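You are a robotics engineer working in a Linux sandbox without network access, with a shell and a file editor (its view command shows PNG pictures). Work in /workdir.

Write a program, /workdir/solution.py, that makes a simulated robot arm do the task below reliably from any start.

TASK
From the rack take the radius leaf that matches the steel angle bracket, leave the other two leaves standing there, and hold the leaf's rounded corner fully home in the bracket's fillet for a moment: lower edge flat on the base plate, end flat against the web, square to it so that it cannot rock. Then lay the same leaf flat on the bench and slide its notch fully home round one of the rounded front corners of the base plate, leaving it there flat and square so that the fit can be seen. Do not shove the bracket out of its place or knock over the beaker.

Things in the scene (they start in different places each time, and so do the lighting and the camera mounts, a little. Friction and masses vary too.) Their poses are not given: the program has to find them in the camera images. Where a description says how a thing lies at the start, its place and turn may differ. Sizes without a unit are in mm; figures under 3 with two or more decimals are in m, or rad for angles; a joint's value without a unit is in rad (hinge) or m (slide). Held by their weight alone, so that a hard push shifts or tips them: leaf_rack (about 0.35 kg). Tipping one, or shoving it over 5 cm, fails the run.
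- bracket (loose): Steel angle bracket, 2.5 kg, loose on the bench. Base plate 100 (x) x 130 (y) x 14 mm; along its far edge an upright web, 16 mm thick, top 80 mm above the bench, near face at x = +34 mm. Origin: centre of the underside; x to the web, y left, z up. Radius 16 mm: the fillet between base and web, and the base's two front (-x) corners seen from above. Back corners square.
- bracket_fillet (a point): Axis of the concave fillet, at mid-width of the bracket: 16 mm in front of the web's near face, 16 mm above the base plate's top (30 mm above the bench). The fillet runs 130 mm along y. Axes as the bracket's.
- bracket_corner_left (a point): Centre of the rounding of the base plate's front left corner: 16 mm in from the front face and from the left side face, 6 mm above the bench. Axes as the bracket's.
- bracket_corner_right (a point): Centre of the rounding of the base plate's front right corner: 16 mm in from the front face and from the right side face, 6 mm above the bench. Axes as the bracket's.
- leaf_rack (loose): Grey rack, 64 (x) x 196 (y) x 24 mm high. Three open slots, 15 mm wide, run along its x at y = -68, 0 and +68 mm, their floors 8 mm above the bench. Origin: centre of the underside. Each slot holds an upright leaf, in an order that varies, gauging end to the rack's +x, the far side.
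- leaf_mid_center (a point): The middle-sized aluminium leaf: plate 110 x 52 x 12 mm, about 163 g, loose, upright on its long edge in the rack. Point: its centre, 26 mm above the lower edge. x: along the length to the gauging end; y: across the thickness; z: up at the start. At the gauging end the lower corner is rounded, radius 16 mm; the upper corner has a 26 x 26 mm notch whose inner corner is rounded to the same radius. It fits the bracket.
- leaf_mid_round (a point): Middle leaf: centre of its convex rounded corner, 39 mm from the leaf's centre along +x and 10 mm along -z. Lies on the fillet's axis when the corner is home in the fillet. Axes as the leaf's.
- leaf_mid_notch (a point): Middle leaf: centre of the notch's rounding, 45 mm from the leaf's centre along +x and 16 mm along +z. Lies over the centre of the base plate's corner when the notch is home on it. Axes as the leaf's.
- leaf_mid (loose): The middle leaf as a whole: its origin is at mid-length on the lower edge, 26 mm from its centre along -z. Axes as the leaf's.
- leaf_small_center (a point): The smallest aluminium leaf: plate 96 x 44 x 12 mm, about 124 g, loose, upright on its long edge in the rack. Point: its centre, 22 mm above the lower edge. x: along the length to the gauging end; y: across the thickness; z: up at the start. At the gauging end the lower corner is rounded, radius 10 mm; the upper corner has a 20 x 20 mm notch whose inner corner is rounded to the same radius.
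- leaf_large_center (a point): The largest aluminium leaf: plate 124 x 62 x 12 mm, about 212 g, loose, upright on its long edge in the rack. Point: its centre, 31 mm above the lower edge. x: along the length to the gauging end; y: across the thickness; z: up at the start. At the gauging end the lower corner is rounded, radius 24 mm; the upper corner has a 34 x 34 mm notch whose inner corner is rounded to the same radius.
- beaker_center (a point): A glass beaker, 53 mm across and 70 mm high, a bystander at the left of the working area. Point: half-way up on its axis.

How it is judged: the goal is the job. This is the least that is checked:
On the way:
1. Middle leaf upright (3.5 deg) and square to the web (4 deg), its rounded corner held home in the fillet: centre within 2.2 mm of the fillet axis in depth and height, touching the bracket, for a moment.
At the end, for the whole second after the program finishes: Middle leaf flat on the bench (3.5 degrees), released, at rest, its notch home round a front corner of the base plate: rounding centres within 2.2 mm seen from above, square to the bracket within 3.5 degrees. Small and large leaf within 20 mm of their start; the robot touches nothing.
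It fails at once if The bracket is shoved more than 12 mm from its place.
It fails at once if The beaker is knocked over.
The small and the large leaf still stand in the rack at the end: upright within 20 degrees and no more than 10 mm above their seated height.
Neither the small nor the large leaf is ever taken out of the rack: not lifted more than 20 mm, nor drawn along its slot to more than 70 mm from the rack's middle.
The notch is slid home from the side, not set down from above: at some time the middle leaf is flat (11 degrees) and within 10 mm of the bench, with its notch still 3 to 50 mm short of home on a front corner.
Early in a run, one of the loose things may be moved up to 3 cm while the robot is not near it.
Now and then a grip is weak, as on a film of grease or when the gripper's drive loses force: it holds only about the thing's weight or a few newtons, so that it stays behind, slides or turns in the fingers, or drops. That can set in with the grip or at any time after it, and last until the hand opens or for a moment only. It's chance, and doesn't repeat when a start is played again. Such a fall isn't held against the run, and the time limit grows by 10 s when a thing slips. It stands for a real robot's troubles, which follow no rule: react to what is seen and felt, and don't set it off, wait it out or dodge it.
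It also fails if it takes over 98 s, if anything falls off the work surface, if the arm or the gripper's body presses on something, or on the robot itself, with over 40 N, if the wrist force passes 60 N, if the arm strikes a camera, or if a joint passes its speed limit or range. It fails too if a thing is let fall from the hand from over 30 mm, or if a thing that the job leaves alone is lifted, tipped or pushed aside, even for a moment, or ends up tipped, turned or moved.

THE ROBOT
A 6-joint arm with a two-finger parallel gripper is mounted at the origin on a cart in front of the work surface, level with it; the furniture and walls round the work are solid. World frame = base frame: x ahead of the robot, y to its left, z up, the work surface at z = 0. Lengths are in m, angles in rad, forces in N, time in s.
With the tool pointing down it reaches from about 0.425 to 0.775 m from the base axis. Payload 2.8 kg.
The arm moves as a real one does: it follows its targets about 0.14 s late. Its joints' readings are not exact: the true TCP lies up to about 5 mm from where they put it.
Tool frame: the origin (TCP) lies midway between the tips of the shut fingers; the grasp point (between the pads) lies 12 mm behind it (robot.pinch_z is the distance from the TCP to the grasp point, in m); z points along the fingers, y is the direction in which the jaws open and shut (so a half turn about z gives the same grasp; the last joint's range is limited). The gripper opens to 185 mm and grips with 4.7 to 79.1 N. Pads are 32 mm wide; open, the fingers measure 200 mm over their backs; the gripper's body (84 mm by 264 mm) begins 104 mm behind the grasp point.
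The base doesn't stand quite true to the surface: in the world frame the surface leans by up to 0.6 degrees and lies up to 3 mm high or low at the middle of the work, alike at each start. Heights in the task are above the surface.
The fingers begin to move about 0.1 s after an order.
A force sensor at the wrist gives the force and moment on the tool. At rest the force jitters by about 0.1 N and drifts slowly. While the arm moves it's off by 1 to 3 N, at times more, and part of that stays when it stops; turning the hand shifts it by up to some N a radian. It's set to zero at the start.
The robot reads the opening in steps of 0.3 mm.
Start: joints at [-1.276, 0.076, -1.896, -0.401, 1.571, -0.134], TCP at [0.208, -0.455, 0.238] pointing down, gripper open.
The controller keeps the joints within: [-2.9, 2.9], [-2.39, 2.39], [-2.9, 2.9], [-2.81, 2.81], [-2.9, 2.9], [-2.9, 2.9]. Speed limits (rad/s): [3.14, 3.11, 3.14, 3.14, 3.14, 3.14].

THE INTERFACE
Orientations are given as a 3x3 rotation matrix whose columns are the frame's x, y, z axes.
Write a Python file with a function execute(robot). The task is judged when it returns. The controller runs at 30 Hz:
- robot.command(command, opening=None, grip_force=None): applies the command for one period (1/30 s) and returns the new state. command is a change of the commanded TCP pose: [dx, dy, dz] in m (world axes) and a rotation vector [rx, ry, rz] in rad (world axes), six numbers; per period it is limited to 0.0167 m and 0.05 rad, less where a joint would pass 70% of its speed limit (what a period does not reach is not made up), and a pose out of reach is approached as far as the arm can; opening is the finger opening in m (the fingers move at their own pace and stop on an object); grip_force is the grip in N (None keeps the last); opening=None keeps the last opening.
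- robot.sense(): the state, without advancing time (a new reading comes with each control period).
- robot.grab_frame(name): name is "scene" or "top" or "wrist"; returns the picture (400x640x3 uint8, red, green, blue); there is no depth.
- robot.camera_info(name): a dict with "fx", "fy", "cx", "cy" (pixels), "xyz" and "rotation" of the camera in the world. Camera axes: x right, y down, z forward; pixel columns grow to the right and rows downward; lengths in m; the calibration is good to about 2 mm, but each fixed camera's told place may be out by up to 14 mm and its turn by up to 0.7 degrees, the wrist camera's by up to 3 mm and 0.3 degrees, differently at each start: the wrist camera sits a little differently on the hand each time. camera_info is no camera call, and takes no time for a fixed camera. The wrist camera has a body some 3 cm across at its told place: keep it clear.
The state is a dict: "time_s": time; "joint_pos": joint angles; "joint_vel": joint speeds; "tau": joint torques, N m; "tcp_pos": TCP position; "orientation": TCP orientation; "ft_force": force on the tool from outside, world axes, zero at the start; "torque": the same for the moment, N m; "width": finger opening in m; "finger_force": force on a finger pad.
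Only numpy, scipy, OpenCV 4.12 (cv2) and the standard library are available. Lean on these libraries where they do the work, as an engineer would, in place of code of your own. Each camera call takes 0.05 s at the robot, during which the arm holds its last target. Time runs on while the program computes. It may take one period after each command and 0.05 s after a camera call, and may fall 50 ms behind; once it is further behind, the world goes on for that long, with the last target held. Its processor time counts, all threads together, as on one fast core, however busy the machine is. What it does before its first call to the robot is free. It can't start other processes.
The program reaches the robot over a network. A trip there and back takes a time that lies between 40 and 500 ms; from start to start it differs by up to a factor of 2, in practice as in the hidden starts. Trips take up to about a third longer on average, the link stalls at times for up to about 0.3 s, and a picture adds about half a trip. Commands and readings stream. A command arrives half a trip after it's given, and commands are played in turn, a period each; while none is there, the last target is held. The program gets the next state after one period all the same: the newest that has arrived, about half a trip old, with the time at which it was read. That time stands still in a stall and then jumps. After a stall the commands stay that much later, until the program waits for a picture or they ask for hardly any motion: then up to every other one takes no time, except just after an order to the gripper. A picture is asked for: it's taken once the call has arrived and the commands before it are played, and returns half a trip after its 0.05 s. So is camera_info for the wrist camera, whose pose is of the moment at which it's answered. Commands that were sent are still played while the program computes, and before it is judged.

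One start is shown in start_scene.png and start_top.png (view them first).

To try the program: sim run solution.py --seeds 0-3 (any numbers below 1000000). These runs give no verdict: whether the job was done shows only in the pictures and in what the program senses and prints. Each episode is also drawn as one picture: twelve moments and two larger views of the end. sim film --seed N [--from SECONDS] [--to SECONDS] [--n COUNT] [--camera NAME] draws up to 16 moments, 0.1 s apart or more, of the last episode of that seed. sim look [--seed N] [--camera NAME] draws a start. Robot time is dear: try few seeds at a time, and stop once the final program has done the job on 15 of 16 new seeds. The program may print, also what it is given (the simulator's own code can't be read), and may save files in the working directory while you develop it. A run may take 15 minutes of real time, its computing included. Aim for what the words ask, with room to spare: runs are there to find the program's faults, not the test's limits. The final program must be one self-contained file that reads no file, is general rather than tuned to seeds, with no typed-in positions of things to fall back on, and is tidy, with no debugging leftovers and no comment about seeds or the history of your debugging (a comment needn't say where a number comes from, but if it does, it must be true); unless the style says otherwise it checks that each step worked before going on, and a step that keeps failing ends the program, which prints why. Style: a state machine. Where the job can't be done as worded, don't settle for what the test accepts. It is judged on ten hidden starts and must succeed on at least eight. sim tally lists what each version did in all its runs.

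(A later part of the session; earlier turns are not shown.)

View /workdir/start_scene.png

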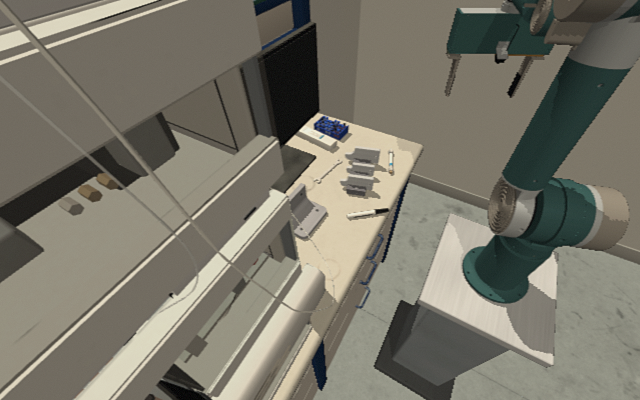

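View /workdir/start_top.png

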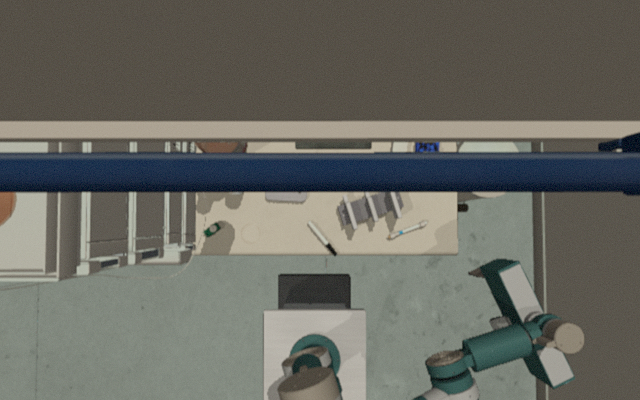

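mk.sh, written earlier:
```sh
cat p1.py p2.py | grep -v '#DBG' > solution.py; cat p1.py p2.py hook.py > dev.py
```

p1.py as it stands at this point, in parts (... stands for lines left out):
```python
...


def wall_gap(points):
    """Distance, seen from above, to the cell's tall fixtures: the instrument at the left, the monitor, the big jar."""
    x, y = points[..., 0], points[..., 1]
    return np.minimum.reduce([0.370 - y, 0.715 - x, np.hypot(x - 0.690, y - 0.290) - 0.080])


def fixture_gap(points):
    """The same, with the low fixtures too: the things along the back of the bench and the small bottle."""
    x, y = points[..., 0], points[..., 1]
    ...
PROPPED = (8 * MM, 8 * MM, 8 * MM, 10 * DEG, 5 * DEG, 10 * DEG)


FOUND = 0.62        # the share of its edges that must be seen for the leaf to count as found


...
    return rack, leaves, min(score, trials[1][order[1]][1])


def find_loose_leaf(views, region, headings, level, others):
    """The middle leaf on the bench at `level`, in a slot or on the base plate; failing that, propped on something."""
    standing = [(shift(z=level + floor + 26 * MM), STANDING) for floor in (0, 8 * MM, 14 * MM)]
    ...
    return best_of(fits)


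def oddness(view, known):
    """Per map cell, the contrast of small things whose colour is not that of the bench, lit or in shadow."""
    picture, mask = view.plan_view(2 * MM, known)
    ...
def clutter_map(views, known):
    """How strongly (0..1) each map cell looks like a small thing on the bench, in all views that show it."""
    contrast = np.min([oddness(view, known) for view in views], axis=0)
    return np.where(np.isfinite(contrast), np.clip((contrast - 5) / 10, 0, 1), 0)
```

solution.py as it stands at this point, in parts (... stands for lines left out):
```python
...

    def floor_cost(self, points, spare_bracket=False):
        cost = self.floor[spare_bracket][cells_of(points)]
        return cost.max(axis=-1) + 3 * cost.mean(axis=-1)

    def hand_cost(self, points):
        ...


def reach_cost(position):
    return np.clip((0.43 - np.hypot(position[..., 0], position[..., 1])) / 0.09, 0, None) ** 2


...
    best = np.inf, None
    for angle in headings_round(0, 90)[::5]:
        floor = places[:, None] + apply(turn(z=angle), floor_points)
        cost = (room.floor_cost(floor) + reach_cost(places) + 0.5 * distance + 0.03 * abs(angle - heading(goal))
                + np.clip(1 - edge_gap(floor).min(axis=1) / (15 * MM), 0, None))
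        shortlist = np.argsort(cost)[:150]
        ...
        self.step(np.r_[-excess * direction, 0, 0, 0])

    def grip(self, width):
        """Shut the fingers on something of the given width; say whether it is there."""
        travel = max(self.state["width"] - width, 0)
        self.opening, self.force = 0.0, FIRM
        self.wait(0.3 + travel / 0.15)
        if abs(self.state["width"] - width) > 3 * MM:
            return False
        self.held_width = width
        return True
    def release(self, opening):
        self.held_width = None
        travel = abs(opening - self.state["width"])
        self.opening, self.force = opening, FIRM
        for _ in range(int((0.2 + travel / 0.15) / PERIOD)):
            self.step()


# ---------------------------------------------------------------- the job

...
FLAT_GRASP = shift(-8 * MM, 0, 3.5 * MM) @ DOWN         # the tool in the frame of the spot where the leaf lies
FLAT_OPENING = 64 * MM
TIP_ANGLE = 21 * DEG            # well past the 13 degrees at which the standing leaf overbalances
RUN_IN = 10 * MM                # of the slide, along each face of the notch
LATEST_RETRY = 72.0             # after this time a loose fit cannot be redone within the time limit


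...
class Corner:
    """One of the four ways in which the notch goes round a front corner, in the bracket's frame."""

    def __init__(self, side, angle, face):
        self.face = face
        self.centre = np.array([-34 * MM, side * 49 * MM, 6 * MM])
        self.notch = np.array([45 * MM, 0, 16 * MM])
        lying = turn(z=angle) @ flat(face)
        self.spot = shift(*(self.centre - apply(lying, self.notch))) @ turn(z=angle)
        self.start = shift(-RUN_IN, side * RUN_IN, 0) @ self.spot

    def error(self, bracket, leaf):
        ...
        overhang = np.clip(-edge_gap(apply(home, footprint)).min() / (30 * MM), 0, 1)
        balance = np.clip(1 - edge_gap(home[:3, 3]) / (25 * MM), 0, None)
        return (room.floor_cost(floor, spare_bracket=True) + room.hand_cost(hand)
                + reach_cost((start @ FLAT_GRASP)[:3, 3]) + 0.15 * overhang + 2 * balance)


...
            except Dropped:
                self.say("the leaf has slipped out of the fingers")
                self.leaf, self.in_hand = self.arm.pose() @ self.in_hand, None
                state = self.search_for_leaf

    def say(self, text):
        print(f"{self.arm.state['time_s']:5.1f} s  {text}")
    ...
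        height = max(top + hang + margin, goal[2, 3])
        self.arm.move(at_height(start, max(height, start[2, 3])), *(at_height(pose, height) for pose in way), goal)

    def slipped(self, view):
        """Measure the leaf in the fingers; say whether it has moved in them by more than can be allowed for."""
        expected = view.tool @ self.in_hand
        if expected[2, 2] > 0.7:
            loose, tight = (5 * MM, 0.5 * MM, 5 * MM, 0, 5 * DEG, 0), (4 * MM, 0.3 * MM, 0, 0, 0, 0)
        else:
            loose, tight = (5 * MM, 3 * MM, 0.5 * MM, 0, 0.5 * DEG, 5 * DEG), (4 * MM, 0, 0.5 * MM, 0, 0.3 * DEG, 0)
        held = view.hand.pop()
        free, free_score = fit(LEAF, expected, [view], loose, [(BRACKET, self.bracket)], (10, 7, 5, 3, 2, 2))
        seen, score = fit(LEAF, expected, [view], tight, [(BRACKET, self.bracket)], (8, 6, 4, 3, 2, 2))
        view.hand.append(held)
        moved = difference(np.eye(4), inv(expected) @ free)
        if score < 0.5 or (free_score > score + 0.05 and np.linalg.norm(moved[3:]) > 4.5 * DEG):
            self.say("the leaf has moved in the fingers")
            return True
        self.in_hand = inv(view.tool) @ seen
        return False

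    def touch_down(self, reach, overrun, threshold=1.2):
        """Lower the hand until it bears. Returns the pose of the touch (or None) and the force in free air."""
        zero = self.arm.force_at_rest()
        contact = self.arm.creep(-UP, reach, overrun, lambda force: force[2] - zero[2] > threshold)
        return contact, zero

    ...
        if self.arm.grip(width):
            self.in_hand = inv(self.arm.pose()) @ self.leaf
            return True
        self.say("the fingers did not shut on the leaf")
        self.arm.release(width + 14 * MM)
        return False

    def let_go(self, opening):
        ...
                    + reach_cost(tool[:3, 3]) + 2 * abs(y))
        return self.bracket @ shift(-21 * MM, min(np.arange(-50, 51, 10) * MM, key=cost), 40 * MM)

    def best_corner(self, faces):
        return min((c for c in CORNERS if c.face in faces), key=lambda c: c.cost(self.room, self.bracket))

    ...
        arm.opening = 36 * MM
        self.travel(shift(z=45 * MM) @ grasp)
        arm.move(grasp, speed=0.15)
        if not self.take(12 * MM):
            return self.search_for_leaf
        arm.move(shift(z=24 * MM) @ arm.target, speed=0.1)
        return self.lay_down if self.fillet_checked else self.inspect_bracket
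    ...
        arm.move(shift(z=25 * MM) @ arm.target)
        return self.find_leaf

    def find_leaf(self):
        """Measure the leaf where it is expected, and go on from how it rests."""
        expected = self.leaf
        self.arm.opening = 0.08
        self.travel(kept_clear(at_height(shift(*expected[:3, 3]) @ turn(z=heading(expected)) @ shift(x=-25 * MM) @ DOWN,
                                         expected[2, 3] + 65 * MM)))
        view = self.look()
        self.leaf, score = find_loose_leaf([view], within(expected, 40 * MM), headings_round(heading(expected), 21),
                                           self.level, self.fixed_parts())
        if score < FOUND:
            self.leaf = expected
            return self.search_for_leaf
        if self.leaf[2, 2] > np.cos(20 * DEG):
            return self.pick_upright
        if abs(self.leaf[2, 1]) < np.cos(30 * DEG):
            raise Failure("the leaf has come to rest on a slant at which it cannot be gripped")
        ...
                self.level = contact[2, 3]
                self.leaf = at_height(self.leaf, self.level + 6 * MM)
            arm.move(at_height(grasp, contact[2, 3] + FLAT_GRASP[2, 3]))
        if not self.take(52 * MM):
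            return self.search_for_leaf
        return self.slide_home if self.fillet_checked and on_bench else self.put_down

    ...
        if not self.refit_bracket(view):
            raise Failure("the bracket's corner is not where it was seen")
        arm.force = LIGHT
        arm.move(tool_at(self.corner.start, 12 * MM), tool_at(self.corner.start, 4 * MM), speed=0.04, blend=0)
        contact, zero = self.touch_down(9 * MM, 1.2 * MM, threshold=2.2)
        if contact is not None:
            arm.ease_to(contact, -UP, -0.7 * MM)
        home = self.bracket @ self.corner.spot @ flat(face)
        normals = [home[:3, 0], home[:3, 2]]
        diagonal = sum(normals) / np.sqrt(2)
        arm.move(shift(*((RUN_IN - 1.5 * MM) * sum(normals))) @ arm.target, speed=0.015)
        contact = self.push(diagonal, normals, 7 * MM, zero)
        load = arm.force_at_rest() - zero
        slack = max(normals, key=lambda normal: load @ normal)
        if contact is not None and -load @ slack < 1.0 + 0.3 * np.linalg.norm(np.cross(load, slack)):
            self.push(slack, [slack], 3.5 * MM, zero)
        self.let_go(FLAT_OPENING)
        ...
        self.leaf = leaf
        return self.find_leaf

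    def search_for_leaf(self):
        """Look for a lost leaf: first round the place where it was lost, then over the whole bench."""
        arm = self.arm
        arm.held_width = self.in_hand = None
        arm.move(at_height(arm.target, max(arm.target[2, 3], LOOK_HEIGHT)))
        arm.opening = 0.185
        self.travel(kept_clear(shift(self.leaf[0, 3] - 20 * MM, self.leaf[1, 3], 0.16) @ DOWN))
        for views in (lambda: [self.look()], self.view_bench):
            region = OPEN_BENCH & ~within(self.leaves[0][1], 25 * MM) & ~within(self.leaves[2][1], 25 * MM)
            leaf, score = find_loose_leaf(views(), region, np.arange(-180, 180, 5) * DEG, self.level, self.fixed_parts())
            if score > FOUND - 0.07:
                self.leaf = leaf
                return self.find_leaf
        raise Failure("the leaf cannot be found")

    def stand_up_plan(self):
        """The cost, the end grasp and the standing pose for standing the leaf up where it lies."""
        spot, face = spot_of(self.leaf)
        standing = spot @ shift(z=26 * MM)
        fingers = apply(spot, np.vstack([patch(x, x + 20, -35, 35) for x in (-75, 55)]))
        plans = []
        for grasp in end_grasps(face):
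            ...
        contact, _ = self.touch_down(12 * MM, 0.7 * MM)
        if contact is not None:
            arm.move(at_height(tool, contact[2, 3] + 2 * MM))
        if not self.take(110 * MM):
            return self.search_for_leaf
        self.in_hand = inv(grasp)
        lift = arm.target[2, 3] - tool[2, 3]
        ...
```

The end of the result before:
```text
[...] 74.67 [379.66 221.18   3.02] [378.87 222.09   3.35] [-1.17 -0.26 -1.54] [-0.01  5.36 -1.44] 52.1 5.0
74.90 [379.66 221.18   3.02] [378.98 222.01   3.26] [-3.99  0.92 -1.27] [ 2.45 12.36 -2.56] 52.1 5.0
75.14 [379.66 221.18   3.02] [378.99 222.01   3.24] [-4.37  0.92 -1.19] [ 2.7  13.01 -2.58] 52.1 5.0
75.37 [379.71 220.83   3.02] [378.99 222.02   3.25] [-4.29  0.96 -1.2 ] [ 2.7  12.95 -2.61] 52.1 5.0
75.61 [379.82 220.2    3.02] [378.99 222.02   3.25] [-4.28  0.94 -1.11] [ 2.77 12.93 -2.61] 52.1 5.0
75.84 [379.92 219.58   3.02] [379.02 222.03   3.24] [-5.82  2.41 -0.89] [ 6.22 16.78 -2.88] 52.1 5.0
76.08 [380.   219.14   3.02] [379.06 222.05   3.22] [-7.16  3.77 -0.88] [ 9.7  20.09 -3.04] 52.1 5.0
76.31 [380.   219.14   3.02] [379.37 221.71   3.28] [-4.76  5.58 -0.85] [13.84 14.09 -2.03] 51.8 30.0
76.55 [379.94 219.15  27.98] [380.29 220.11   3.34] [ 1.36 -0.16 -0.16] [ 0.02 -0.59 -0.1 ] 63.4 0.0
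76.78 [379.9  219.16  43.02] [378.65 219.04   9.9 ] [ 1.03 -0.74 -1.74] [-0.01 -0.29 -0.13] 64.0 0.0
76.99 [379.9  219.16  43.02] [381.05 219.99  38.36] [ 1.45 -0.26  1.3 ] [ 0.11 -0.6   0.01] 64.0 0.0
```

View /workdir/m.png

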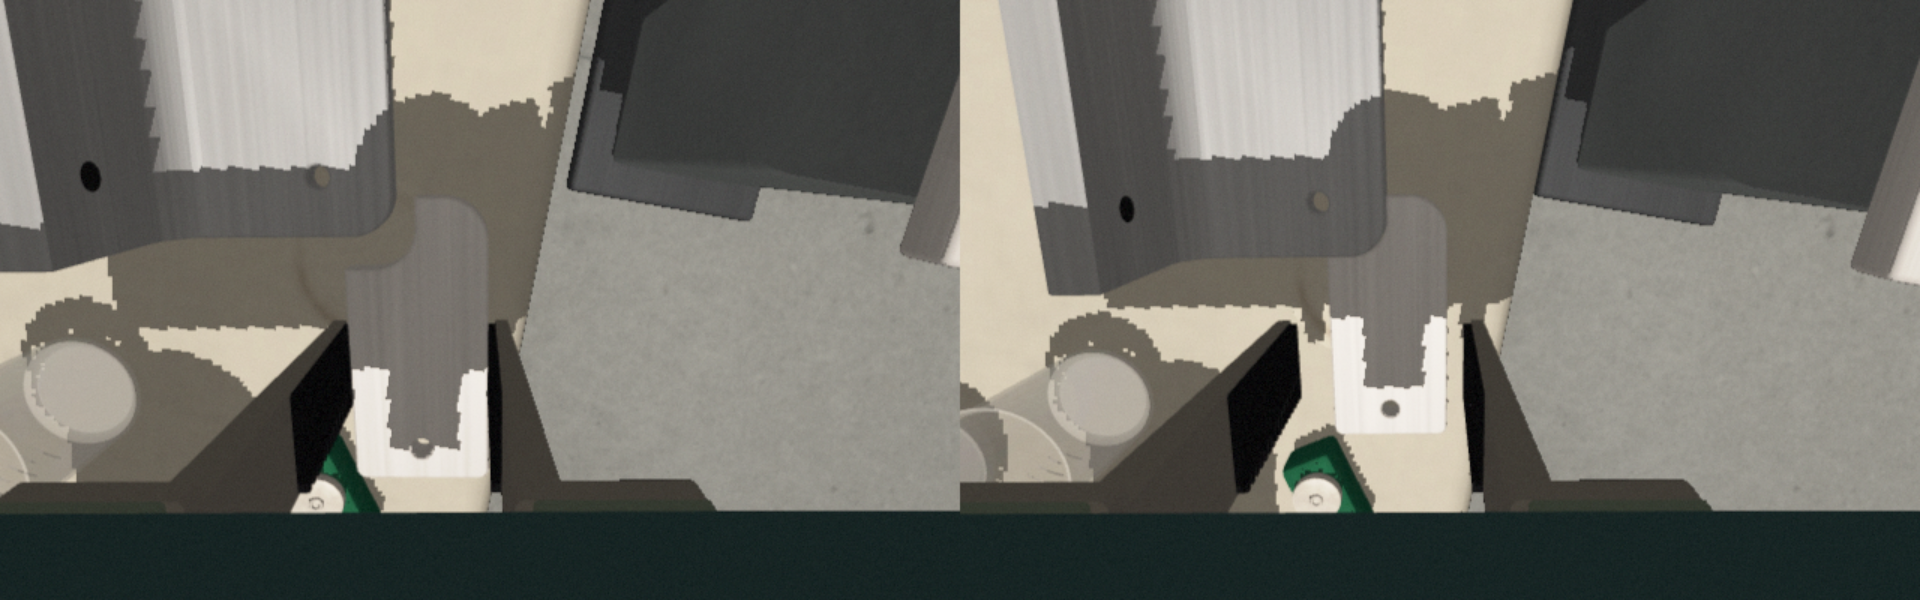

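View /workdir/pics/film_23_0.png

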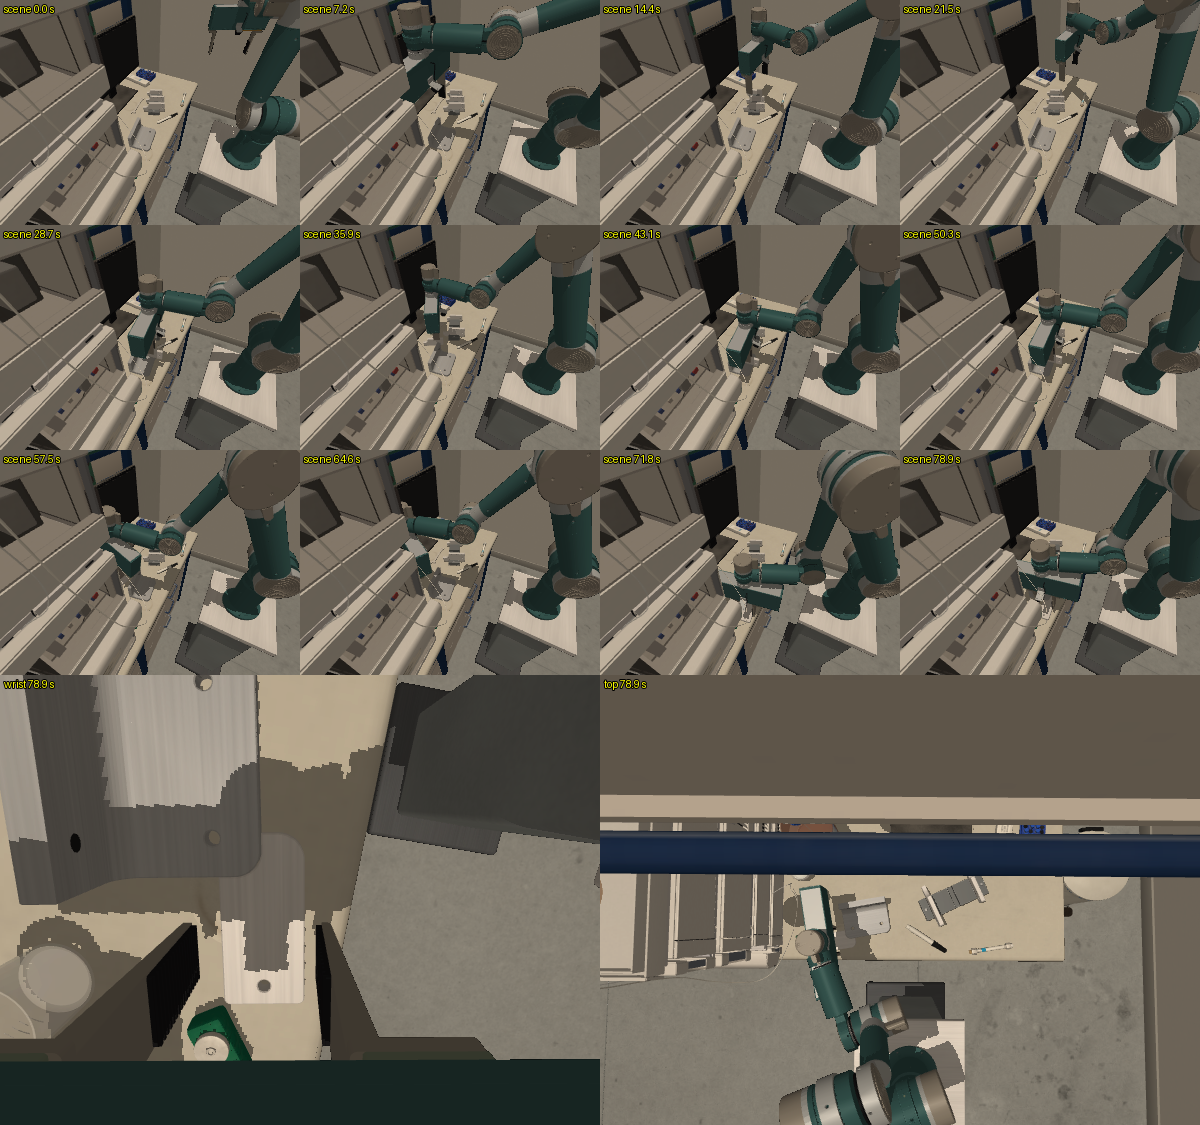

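```bash
cd /workdir; cat > ed.py <<'E'
class Ed:
    def __init__(s,f): s.f=f;s.s=open(f).read()
    def cut(s,a,b,new):
        i=s.s.index(a);j=s.s.index(b,i) if b else len(s.s);s.s=s.s[:i]+new+s.s[j:]
    def rep(s,a,b):
        assert a in s.s,a
        s.s=s.s.replace(a,b)
    def save(s): open(s.f,'w').write(s.s)
E
python3 - <<'E'
from ed import Ed
e=Ed('p1.py')
e.cut('    """Distance, seen from above, to the cell','def fixture_gap','''    """Distance, seen from above, to the cell's tall fixtures.

    They are the instrument at the left with its jutting front cover, the monitor and the big jar.
    """
    x, y = points[..., 0], points[..., 1]
    cover = np.maximum(0.337 - y, np.abs(x - 0.338) - 0.025)
    return np.minimum.reduce([0.362 - y, cover, 0.715 - x, np.hypot(x - 0.690, y - 0.290) - 0.080])


''')
e.cut("def find_loose_leaf","def oddness",'''def looks_grey(view, leaf):
    """Whether the leaf's upper face is less yellow than the bench, as aluminium is and a shadow is not."""
    outline = LEAF.top_edges(leaf)[0]
    uv = view.project(outline + 0.5 * (outline.mean(axis=0) - outline))[0].round().astype(int)
    uv = uv[np.all((uv >= 0) & (uv < (view.colour.shape[1], HAND_ROW)), axis=1)]
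    picture, mask = view.plan_view(0)
    return len(uv) > 0 and (np.median(view.colour[uv[:, 1], uv[:, 0], 2])
                            < 0.75 * np.median(picture[mask & OPEN_BENCH, 2]))


def find_loose_leaf(views, region, headings, floor_under, others):
    """Fits, best first, of the middle leaf standing or lying on the surface whose height is floor_under(pose)."""
    fits = []
    for rest, freedom in ((shift(z=26 * MM), STANDING), (flat(1), LYING), (flat(-1), LYING)):
        for start in search(views, [(LEAF, shift(z=4 * MM) @ rest)], headings, region, count=5):
            fits.append(fit(LEAF, shift(z=floor_under(start @ rest)) @ start @ rest, views, freedom, others))
    return sorted(fits, key=lambda found: -found[1])


''')
e.rep("    return np.where(np.isfinite(contrast), np.clip((contrast - 5) / 10, 0, 1), 0)","""    clutter = np.where(np.isfinite(contrast), np.clip((contrast - 5) / 10, 0, 1), 0)
    blobs, count = ndimage.label(ndimage.binary_dilation(clutter > 0.1))
    sizes = np.r_[0, ndimage.sum(clutter, blobs, np.arange(1, count + 1))]
    return clutter * (sizes[blobs] > 30)""")
e.rep("FOUND = 0.62 ","FOUND = 0.55 ")
e.save()
e=Ed('p2.py')
e.rep("return cost.max(axis=-1) + 3 * cost.mean(axis=-1)","return cost.max(axis=-1) + 8 * (cost ** 2).mean(axis=-1)")
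e.rep("np.clip((0.43 - np.hypot(position[..., 0], position[..., 1])) / 0.09, 0, None) ** 2","np.clip((0.43 - np.hypot(position[..., 0], position[..., 1])) / 0.11, 0, None) ** 3")
e.rep("reach_cost(places) + 0.5","3 * reach_cost(places) + 0.5")
e.rep("RUN_IN = 10 * MM                # of the slide, along each face of the notch\n","")
e.rep('''    def __init__(self, side, angle, face):
        self.face = face
''','''    def __init__(self, side, angle, face, run_in):
        self.face = face
        self.run_in = run_in        # length of the slide, along each face of the notch
''')
e.rep("shift(-RUN_IN, side * RUN_IN, 0)","shift(-run_in, side * run_in, 0)")
e.rep("+ 0.15 * overhang + 2 * balance)","+ 0.15 * overhang + 2 * balance - 15 * self.run_in)")
e.cut("CORNERS = ","class Job",'''CORNERS = [Corner(side, angle, face, run_in) for run_in in (10 * MM, 5 * MM)
           for side, angle, face in ((1, 0, 1), (1, -np.pi / 2, -1), (-1, 0, -1), (-1, np.pi / 2, 1))]


''')
e.rep("(RUN_IN - 1.5 * MM)","(self.corner.run_in - 1.5 * MM)")
e.rep("state = self.search_for_leaf\n","state = self.find_leaf\n")
e.cut("    def slipped(","    def touch_down",'''    def slipped(self, view):
        """Measure the leaf in the fingers; say whether it has moved in them by more than can be allowed for."""
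        expected = view.tool @ self.in_hand
        if expected[2, 2] > 0.7:
            sliding, turning, taken = (5 * MM, 0.3 * MM, 4 * MM, 0, 0, 0), (0, 0, 0, 0, 5 * DEG, 0), (1, 1, 0)
        else:
            sliding, turning, taken = (5 * MM, 1 * MM, 0.5 * MM, 0, 0, 0), (0, 0, 0, 0, 0, 5 * DEG), (1, 0, 1)
        held = view.hand.pop()
        (slid, score), (turned, turned_score) = (
            fit(LEAF, expected, [view], freedom, [(BRACKET, self.bracket)], (10, 7, 5, 3, 2, 2))
            for freedom in (sliding, np.add(sliding, turning)))
        view.hand.append(held)
        angle = np.linalg.norm(difference(expected, turned)[3:])
        print("   in hand", (inv(expected) @ slid)[:3, 3] / MM, round(score, 2), "turned", round(angle / DEG, 1), round(turned_score, 2), round(self.arm.state["finger_force"], 1)) #DBG
        if score < 0.45 or (turned_score > score + 0.08 and angle > 4 * DEG):
            self.say("the leaf has moved in the fingers")
            return True
        # A slide along the line of sight is seen poorly; the next touch takes care of it.
        self.in_hand = self.in_hand @ shift(*((inv(expected) @ slid)[:3, 3] * taken))
        return False

''')
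e.rep('''        if abs(self.state["width"] - width) > 3 * MM:
''','''        if abs(self.state["width"] - width) > 3 * MM or self.state["finger_force"] < FIRM / 2:
''')
e.rep("say whether it is there.","say whether it is there and firmly held.")
e.rep('"the fingers did not shut on the leaf"','"the fingers have no firm hold of the leaf"')
e.rep('''        if not self.take(12 * MM):
            return self.search_for_leaf''','''        if not self.take(12 * MM):
            return self.find_leaf''')
e.rep('''        if not self.take(52 * MM):
            return self.search_for_leaf''','''        if not self.take(52 * MM):
            return self.find_leaf''')
e.rep('''        if not self.take(110 * MM):
            return self.search_for_leaf''','''        if not self.take(110 * MM):
            return self.find_leaf''')
e.rep('''        self.arm.release(width + 14 * MM)
''','''        self.arm.release(width + 16 * MM)
        self.arm.move(self.arm.target @ shift(z=-40 * MM), speed=0.2)
''')
e.rep("    def best_corner(",'''    def floor_under(self, leaf):
        """Height of what a leaf at this place rests on: its slot in the rack, the base plate or the bench."""
        x, y, _ = apply(inv(self.rack), leaf[:3, 3])
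        if leaf[2, 2] > 0.7 and abs(x) < 45 * MM and abs(y) < 80 * MM:
            return self.rack[2, 3] + 8 * MM
        x, y, _ = apply(inv(self.bracket), leaf[:3, 3])
        if abs(x) < 50 * MM and abs(y) < 65 * MM:
            return self.bracket[2, 3] + 14 * MM
        return self.level

    def spot_leaf(self, views, region, headings, propped):
        """The pose of the loose leaf, or None. With `propped` it may also lie askew on something."""
        region = region & ~within(self.leaves[0][1], 25 * MM) & ~within(self.leaves[2][1], 25 * MM)
        fits = find_loose_leaf(views, region, headings, self.floor_under, self.fixed_parts())
        if propped and best_of(fits)[1] < FOUND + 0.1:
            askew = [fit(LEAF, pose, views, PROPPED, self.fixed_parts(), (10, 8, 6, 5, 4, 3, 2, 2))
                     for pose, _ in fits[:8]]
            fits = sorted(fits + [(pose, score - 0.1) for pose, score in askew], key=lambda found: -found[1])
        print("   fits", [(np.round(p[:3, 3] / MM).tolist(), np.round(p[2, :3], 1).tolist(), round(heading(p) / DEG), round(s, 2)) for p, s in fits[:3]]) #DBG
        for pose, score in fits:
            upright = pose[2, 2] > 0.7
            level = at_height(spot_of(pose)[0], pose[2, 3] - 6 * MM) @ flat(spot_of(pose)[1])
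            if score > FOUND and (upright or any(looks_grey(view, level) for view in views)):
                return pose
        return None

    def best_corner(''')
e.cut("    def find_leaf(","        if self.leaf[2, 2] > np.cos(20",'''    def find_leaf(self):
        """Measure the leaf where it is expected, and go on from how it rests."""
        arm, expected = self.arm, self.leaf
        arm.opening = 0.08
        above = kept_clear(shift(*expected[:3, 3]) @ turn(z=heading(expected)) @ shift(x=-25 * MM) @ DOWN)
        top = self.room.height_along(patch(-17, 17, -50, 50), above, above)
        self.travel(at_height(above, np.clip(max(top + 20 * MM, expected[2, 3] + 65 * MM), 0, LOOK_HEIGHT)))
        leaf = self.spot_leaf([self.look()], within(expected, 45 * MM), headings_round(heading(expected), 24),
                              propped=np.abs(expected[2, 1:3]).max() < np.cos(4 * DEG))
        if leaf is None:
            self.say("the leaf is not where it was expected")
            return self.search_for_leaf
        self.leaf = leaf
''')
e.cut("    def search_for_leaf","    def stand_up_plan",'''    def search_for_leaf(self):
        """Look for a lost leaf: first round the place where it was lost, then over the whole bench."""
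        arm = self.arm
        arm.move(at_height(arm.target, max(arm.target[2, 3], LOOK_HEIGHT)))
        arm.opening = 0.185
        views = []
        for x, y in ((-45 * MM, 30 * MM), (15 * MM, -50 * MM)):
            place = shift(max(self.leaf[0, 3] + x, 0.40), self.leaf[1, 3] + y, 0.16) @ DOWN
            self.travel(kept_clear(place))
            views.append(self.look())
        headings = np.arange(-180, 180, 4) * DEG
        leaf = self.spot_leaf(views, within(self.leaf, 0.2), headings, propped=True)
        if leaf is None:
            leaf = self.spot_leaf(self.view_bench(), OPEN_BENCH, headings, propped=True)
        if leaf is None:
            raise Failure("the leaf cannot be found")
        self.leaf = leaf
        return self.find_leaf

''')
e.rep("tool_at(self.corner.start, 4 * MM), speed=0.04","tool_at(self.corner.start, 3 * MM), speed=0.04")
e.rep("self.touch_down(9 * MM, 1.2 * MM, threshold=2.2)","self.touch_down(9 * MM, 1.1 * MM, threshold=2.0)")
e.rep("-UP, -0.7 * MM","-UP, -0.4 * MM")
e.rep('''        contact = self.push(diagonal, normals, 7 * MM, zero)
''','''        contact = self.push(diagonal, normals, 7 * MM, zero)
        if contact is not None:
            arm.ease_to(contact, diagonal, 0.5 * MM)
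''')
e.rep("self.opening, self.force = opening, FIRM\n","self.opening = opening\n")
e.rep('''        for _ in range(int((0.2 + travel / 0.15) / PERIOD)):
            self.step()
''','''        for _ in range(int((0.2 + travel / 0.15) / PERIOD)):
            self.step()
        self.force = FIRM
''')
e.save()
E
sh mk.sh; sim run dev.py --seeds 8,12-16 | grep -v drawn
```

```text
seed 8: ran (78.03 s, 1.15 s of it while the program computed)
  peaks (forces smoothed over 0.04 s; joint_speed as a share of its limit): {'wrist_N': 16.09, 'joint_speed': 0.42}
  printed:
    tag 379673
      0.0 s  survey
        [423.4  236.82  -5.8 ] 39.1 0.75 [ 508.03 -207.14   -1.31] 0.66 trip 0.26
      7.0 s  inspect_rack
        [ 506.81 -208.74   -1.09] 0.68 [ 506.78 -208.54   33.07]
     10.0 s  pick_upright
     12.4 s  inspect_bracket
       in hand [-1.66  0.01  2.88] 0.8 turned 3.4 0.8 30.0
        [423.53 236.61  -0.03] 39.1 0.73
     15.1 s  gauge_fillet
       in hand [-0.23 -0.02  1.9 ] 0.77 turned 0.3 0.77 30.0
       bracket [422.3 235.8   1.1] 38.8 0.66
       touch down [ 6.32 39.54] [-1.84 -0.18  6.83]
       push 6.066582070251738 [1.73 0.38]
     24.0 s  held in the fillet with 7.7 N on the web and 8.9 N on the plate
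       short -0.4112546096627516 0.69
     24.5 s  lay_down
        corners [5.29, 5.15, -0.14, -0.15, 5.34, 5.23, -0.07, -0.07]
       site [418.  68.   0.] 89.99999999999999
       touch down [ 7.18 24.16] [-0.53  0.21  3.3 ]
     31.9 s  find_leaf
       fits [([441.0, 70.0, 6.0], [0.0, 1.0, 0.0], 90, 0.8), ([441.0, 70.0, 6.0], [0.0, -1.0, 0.0], 90, 0.58), ([441.0, 84.0, 6.0], [-0.0, -1.0, 0.0], 90, 0.54)]
     33.3 s  pick_flat
       touch down [ 4.77 -0.38] [-4.88 -0.1   5.79]
     39.1 s  slide_home
        corners [5.29, 5.15, -0.14, -0.15, 5.34, 5.23, -0.07, -0.07]
       in hand [ 0.9   0.57 -0.81] 0.78 turned 0.1 0.77 30.0
       bracket [423.66 237.61  -0.75] 39.3 0.77
       touch down [2.66 2.4 ] [-1.1   0.18  4.91]
       push 1.7151242777614126 [4.46 2.   4.54]
       load [5.64 0.96 1.31]
       push 0.3710042095271035 [4.82 3.91]
     48.7 s  check_fit
       bracket [422.76 237.93  -0.92] 39.2 0.76
       score 0.85
     49.3 s  the notch is 1.4 mm from home and 0.4 degrees out of square
     49.3 s  pick_flat
       touch down [3.39 0.15] [-1.83 -0.3   2.8 ]
     54.0 s  slide_home
        corners [5.25, 5.14, -0.15, -0.15, 5.3, 5.21, -0.07, -0.07]
       in hand [ 0.99  0.41 -0.21] 0.78 turned 0.6 0.78 30.0
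       bracket [422.75 237.77  -1.42] 39.3 0.76
       touch down [0.86 3.58] [-0.57 -0.49  2.85]
       push 2.2024009101924 [ 1.79  0.24 -0.1 ]
       load [5.9  1.33 0.87]
       push 0.5930089037948398 [4.76 2.19]
     61.8 s  check_fit
       bracket [423.24 238.17  -0.71] 39.1 0.75
       score 0.85
     62.5 s  the notch is 1.7 mm from home and 0.5 degrees out of square
     62.5 s  pick_flat
       touch down [3.65 0.14] [-2.27 -0.1   3.53]
     67.4 s  slide_home
        corners [5.21, 5.09, -0.15, -0.15, 5.26, 5.17, -0.07, -0.07]
       in hand [ 1.19  0.57 -0.28] 0.75 turned 0.8 0.78 30.0
       bracket [423.7  238.22  -1.92] 39.1 0.75
       touch down [1.63 2.21] [-1.01 -0.28  2.8 ]
       push 1.7386932036062093 [5.14 2.4  4.11]
       load [6.06 2.38 2.35]
       push -0.0534508769693723 [4.89 5.21]
     75.8 s  check_fit
       bracket [422.6  238.34  -1.26] 38.9 0.73
       score 0.86
     76.5 s  the notch is 1.5 mm from home and 0.4 degrees out of square
    Giving up: the fit is not close and there is no time to redo it.
seed 12: ran (56.19 s, 1.12 s of it while the program computed)
  peaks (forces smoothed over 0.04 s; joint_speed as a share of its limit): {'wrist_N': 15.97, 'joint_speed': 0.43}
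  printed:
    tag 381314
      0.0 s  survey
        [527.12 109.64  -3.21] -0.1 0.66 [ 530.6  -205.97   -4.2 ] 0.68 trip 0.33
      7.4 s  inspect_rack
        [ 529.5  -206.96   -0.4 ] 0.78 [ 519.7  -274.19   33.63]
     10.7 s  pick_upright
     13.0 s  inspect_bracket
       in hand [-0.91 -0.19 -0.49] 0.77 turned 0.4 0.76 29.9
        [526.63 110.87   0.44] -0.4 0.68
     15.7 s  gauge_fillet
       in hand [ 0.15 -0.16 -0.16] 0.82 turned 0.2 0.83 29.9
       bracket [524.56 110.66   0.13] -0.4 0.65
       touch down [ 4.71 40.78] [-2.23  0.09  7.8 ]
       push 5.899542812354001 [ 1.61 -0.14]
     25.4 s  held in the fillet with 7.9 N on the web and 9.5 N on the plate
       short -1.1338333538288903 0.72
     25.9 s  lay_down
        corners [-0.13, 1.51, 0.69, -0.15, -0.06, 1.51, 0.03, -0.07]
       site [430. -33.   0.] 89.99999999999999
       touch down [ 9.27 24.48] [-0.64  0.78  3.67]
     35.0 s  find_leaf
       fits [([456.0, -31.0, 6.0], [0.0, 1.0, 0.0], 89, 0.71), ([455.0, -31.0, 6.0], [0.0, -1.0, 0.0], 90, 0.53), ([456.0, -22.0, 6.0], [-0.0, 1.0, 0.0], 89, 0.47)]
     36.7 s  pick_flat
       touch down [ 5.72 -0.82] [-1.76 -0.03  3.63]
     43.8 s  slide_home
        corners [-0.13, 1.51, 0.69, -0.15, -0.06, 1.51, 0.03, -0.07]
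       in hand [-0.16  0.74 -0.69] 0.83 turned 0.3 0.83 30.0
       bracket [525.41 110.36  -1.14] -0.9 0.71
       touch down [2.9  1.62] [-1.02  0.28  3.72]
       push 1.4842840553475478 [ 1.95  0.64 -0.15]
       load [ 5.49  1.37 -0.49]
       push 2.133983589880351 [4.77 1.25]
     53.9 s  check_fit
       bracket [525.97 109.51  -0.65] 0.0 0.72
       score 0.85
     54.7 s  the notch is 0.3 mm from home and 0.7 degrees out of square
seed 13: ran (78.13 s, 1.13 s of it while the program computed)
  peaks (forces smoothed over 0.04 s; joint_speed as a share of its limit): {'wrist_N': 18.75, 'joint_speed': 0.6}
  printed:
    tag 404712
      0.0 s  survey
        [510.75  -0.37  -4.17] -19.0 0.63 [ 532.75 -211.86   -2.5 ] 0.66 trip 0.22
      6.7 s  inspect_rack
        [ 530.88 -211.45   -0.3 ] 0.78 [ 533.2  -212.11   33.72]
      9.6 s  pick_upright
     11.9 s  inspect_bracket
       in hand [-0.61 -0.01  2.72] 0.69 turned 0.2 0.7 29.9
        [509.08   1.45  -0.94] -18.9 0.65
     14.1 s  gauge_fillet
       in hand [-0.04  0.02  2.61] 0.62 turned 0.2 0.62 29.9
       bracket [508.74   1.02  -2.72] -18.6 0.61
       touch down [ 2.49 39.83] [-2.36 -0.14  7.9 ]
       push 5.393570104675884 [2.2  0.37]
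     21.9 s  held in the fillet with 7.5 N on the web and 7.7 N on the plate
       short 0.04644466248760974 0.51
     22.4 s  lay_down
        corners [0.78, 1.02, 3.84, 2.2, 0.88, 1.05, 4.0, 2.16]
       site [442. 155.   0.] -75.0
       touch down [ 8.04 25.87] [-0.33 -0.28  2.65]
     30.0 s  find_leaf
       fits [([419.0, 149.0, 5.0], [-0.0, 1.0, 0.0], -75, 0.71), ([419.0, 149.0, 5.0], [0.0, -1.0, 0.0], -75, 0.52), ([432.0, 102.0, 5.0], [-0.0, -1.0, 0.0], -75, 0.42)]
     31.4 s  pick_flat
       touch down [ 3.71 -0.1 ] [-2.89 -0.58  4.13]
     36.4 s  slide_home
        corners [0.78, 1.02, 3.84, 2.2, 0.88, 1.05, 4.0, 2.16]
       in hand [0.28 0.01 0.85] 0.6 turned 1.1 0.57 30.0
       bracket [509.04   1.12  -1.49] -18.9 0.85
       touch down [1.89 2.53] [-0.79  0.3   2.37]
       push 1.036058697575531 [ 0.51  1.95 -0.15]
       load [ 0.89  4.04 -0.3 ]
       push 1.491676365344331 [3.02 0.23]
     46.0 s  check_fit
       bracket [508.71   1.27  -1.26] -18.7 0.76
       score 0.69
     46.6 s  the notch is 1.3 mm from home and 0.1 degrees out of square
     46.6 s  pick_flat
       touch down [ 3.67 -0.41] [-2.82 -0.18  3.8 ]
     51.8 s  slide_home
        corners [0.78, 1.02, 3.81, 2.2, 0.87, 1.07, 3.98, 2.17]
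       in hand [ 0.13  0.62 -0.06] 0.66 turned 0.1 0.66 30.0
       bracket [510.06   1.06  -0.57] -18.9 0.87
       touch down [3.41 2.01] [-1.3  -0.36  4.41]
       push 0.5333023217031005 [2.69 5.05 6.13]
       load [-0.4   2.69  0.47]
       push 0.21686026613940443 [1.8 0.3]
     60.6 s  check_fit
       bracket [508.74   1.35  -1.09] -18.6 0.76
       score 0.7
     61.3 s  the notch is 1.5 mm from home and 0.6 degrees out of square
     61.3 s  pick_flat
       touch down [ 3.78 -0.36] [-3.24 -0.57  4.33]
     66.7 s  slide_home
        corners [0.78, 1.02, 3.82, 2.2, 0.87, 1.07, 3.99, 2.17]
       in hand [-0.01  0.41  0.09] 0.65 turned 0.3 0.66 30.0
       bracket [509.8    1.03  -0.86] -18.9 0.86
       touch down [2.92 1.82] [-0.62 -0.29  3.63]
       push 0.8460415728630677 [2.38 4.69 5.58]
       load [-0.39  1.1   0.32]
       push 0.2714115477088107 [2.52 0.5 ]
     76.0 s  check_fit
       bracket [508.84   1.32  -1.17] -18.7 0.76
       score 0.68
     76.7 s  the notch is 1.4 mm from home and 0.5 degrees out of square
    Giving up: the fit is not close and there is no time to redo it.
seed 14: ran (52.52 s, 1.05 s of it while the program computed)
  peaks (forces smoothed over 0.04 s; joint_speed as a share of its limit): {'wrist_N': 14.83, 'joint_speed': 0.48}
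  printed:
    tag 379727
      0.0 s  survey
        [471.24 152.59  -3.88] 19.7 0.7 [ 429.65 -328.69   -7.53] 0.65 trip 0.23
      6.7 s  inspect_rack
        [ 429.91 -328.03   -1.79] 0.67 [ 418.39 -394.92   32.4 ]
     10.3 s  pick_upright
     12.6 s  inspect_bracket
       in hand [-0.52 -0.16 -1.03] 0.54 turned 0.5 0.54 29.9
        [470.   153.1    0.01] 19.6 0.6
     15.8 s  gauge_fillet
       in hand [ 0.08 -0.13 -0.5 ] 0.57 turned 0.1 0.57 29.9
       bracket [468.71 152.75   0.42] 19.8 0.57
       touch down [ 5.12 40.64] [-2.66 -0.25  9.06]
       push 5.687769719564769 [2.14 0.57]
     24.3 s  held in the fillet with 7.1 N on the web and 10.3 N on the plate
       short -1.03281926000657 0.52
     24.8 s  lay_down
        corners [0.59, -0.15, 0.08, 1.15, 0.25, -0.07, 0.03, 1.12]
       site [555.  -8.   0.] 59.99999999999999
       touch down [ 6.04 26.62] [-0.17  0.47  2.47]
     31.8 s  find_leaf
       fits [([535.0, 6.0, 6.0], [-0.0, -1.0, 0.0], 60, 0.62), ([535.0, 6.0, 6.0], [0.0, 1.0, 0.0], 60, 0.48), ([524.0, -14.0, 6.0], [-0.0, -1.0, 0.0], 60, 0.32)]
     33.2 s  pick_flat
       touch down [4.4  0.12] [-2.82  0.28  3.39]
     38.6 s  slide_home
        corners [0.59, -0.15, 0.08, 1.15, 0.25, -0.07, 0.03, 1.12]
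       in hand [-0.14 -0.94  0.77] 0.72 turned 2.8 0.61 30.0
       bracket [469.55 154.12  -0.58] 19.7 0.95
       touch down [2.29 2.76] [-0.19 -0.22  2.03]
       push 1.0992625142207983 [0.27 1.81 0.09]
       load [ 1.01  4.36 -0.11]
       push 0.38658131198634715 [ 5.13 -0.21]
     50.4 s  check_fit
       bracket [469.06 153.25   2.27] 19.3 0.73
       score 0.65
     51.0 s  the notch is 1.0 mm from home and 0.2 degrees out of square
seed 15: ran (48.7 s, 1.11 s of it while the program computed)
  peaks (forces smoothed over 0.04 s; joint_speed as a share of its limit): {'wrist_N': 20.1, 'joint_speed': 0.54}
  printed:
    tag 389045
      0.0 s  survey
        [490.35  35.45  -3.05] -33.0 0.71 [ 439.89 -311.42   -2.69] 0.71 trip 0.24
      6.9 s  inspect_rack
        [ 439.48 -313.43   -1.6 ] 0.78 [ 418.9  -378.02   32.63]
     10.5 s  pick_upright
     12.8 s  inspect_bracket
       in hand [-0.82 -0.17 -0.89] 0.8 turned 0.2 0.8 29.9
        [491.74  37.43   0.3 ] -32.9 0.72
     15.6 s  gauge_fillet
       in hand [ 0.12 -0.13 -0.3 ] 0.82 turned 0.3 0.83 29.9
       bracket [489.46  37.15  -0.15] -32.9 0.67
       touch down [ 4.67 40.34] [-1.84  0.32  7.59]
       push 5.504699773965429 [1.66 0.42]
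     23.9 s  held in the fillet with 7.6 N on the web and 8.5 N on the plate
       short -1.0952669525251968 0.73
     24.5 s  lay_down
        corners [-0.15, -0.1, 4.12, 2.6, -0.07, -0.02, 4.07, 2.51]
       site [455. 205.   0.] -75.0
       touch down [ 6.66 26.88] [-0.53 -0.7   2.34]
     31.5 s  find_leaf
       fits [([433.0, 201.0, 6.0], [-0.0, 1.0, 0.0], -74, 0.74), ([433.0, 201.0, 6.0], [-0.0, -1.0, 0.0], -76, 0.54), ([438.0, 184.0, 6.0], [0.0, -1.0, 0.0], -74, 0.5)]
     33.0 s  pick_flat
       touch down [4.42 0.39] [-0.87 -0.44  2.22]
     38.6 s  slide_home
        corners [-0.15, -0.1, 4.12, 2.6, -0.07, -0.02, 4.07, 2.51]
       in hand [ 1.   -0.16  1.12] 0.72 turned 1.9 0.8 27.8
       bracket [490.16  37.58  -1.9 ] -32.8 0.88
       touch down [0.22 3.1 ] [-1.35 -0.27  4.53]
       push 2.3222970064327124 [ 1.7   2.79 -0.41]
       load [3.86 4.76 0.29]
     46.6 s  check_fit
       bracket [490.2   37.38  -2.01] -32.6 0.83
       score 0.66
     47.2 s  the notch is 1.1 mm from home and 0.1 degrees out of square
seed 16: ran (51.35 s, 1.11 s of it while the program computed)
  peaks (forces smoothed over 0.04 s; joint_speed as a share of its limit): {'wrist_N': 12.37, 'joint_speed': 0.39}
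  printed:
    tag 372502
      0.0 s  survey
        [514.68 -39.8   -3.22] 6.1 0.72 [ 397.08 -239.38   -5.25] 0.66 trip 0.26
      6.8 s  inspect_rack
        [ 397.87 -241.46   -1.58] 0.74 [ 399.34 -240.81   32.56]
      9.9 s  pick_upright
     12.2 s  inspect_bracket
       in hand [-0.19 -0.16  0.16] 0.79 turned 0.0 0.79 29.9
        [514.24 -39.11   0.77] 5.9 0.7
     14.1 s  gauge_fillet
       in hand [ 0.12 -0.1   0.66] 0.8 turned 0.3 0.81 29.9
       bracket [513.11 -38.45   0.55] 6.0 0.66
       touch down [ 6.43 39.01] [-1.78  0.37  7.93]
       push 5.654963799281064 [1.28 0.06]
     22.6 s  held in the fillet with 8.2 N on the web and 8.0 N on the plate
       short -1.3765455942710234 0.75
     23.1 s  lay_down
        corners [2.16, 1.01, 1.39, 1.0, 2.23, 1.04, 1.25, 1.01]
       site [ 505. -170.    0.] 29.999999999999996
       touch down [ 8.81 23.18] [-0.62  0.59  3.23]
     30.4 s  find_leaf
       fits [([517.0, -191.0, 7.0], [-0.0, 1.0, 0.0], 30, 0.67), ([509.0, -195.0, 7.0], [-0.0, -1.0, 0.0], 30, 0.47), ([517.0, -191.0, 7.0], [-0.0, -1.0, 0.0], 30, 0.47)]
     31.9 s  pick_flat
       touch down [ 6.45 -1.17] [-0.52  0.49  1.81]
     38.3 s  slide_home
        corners [2.16, 1.01, 1.39, 1.0, 2.23, 1.04, 1.25, 1.01]
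       in hand [ 0.72  0.6  -0.64] 0.68 turned 0.2 0.7 32.6
       bracket [512.83 -38.04  -0.21] 6.6 0.74
       touch down [4.42 0.42] [-1.02  0.38  4.35]
       push 1.4335270347040152 [3.94 1.68 1.81]
       load [ 5.19  1.8  -0.29]
       push 1.6080716906594597 [ 4.36 -0.26]
     49.2 s  check_fit
       bracket [513.55 -38.85  -0.83] 6.5 0.77
       score 0.69
     49.9 s  the notch is 0.4 mm from home and 0.2 degrees out of square
6 run
```

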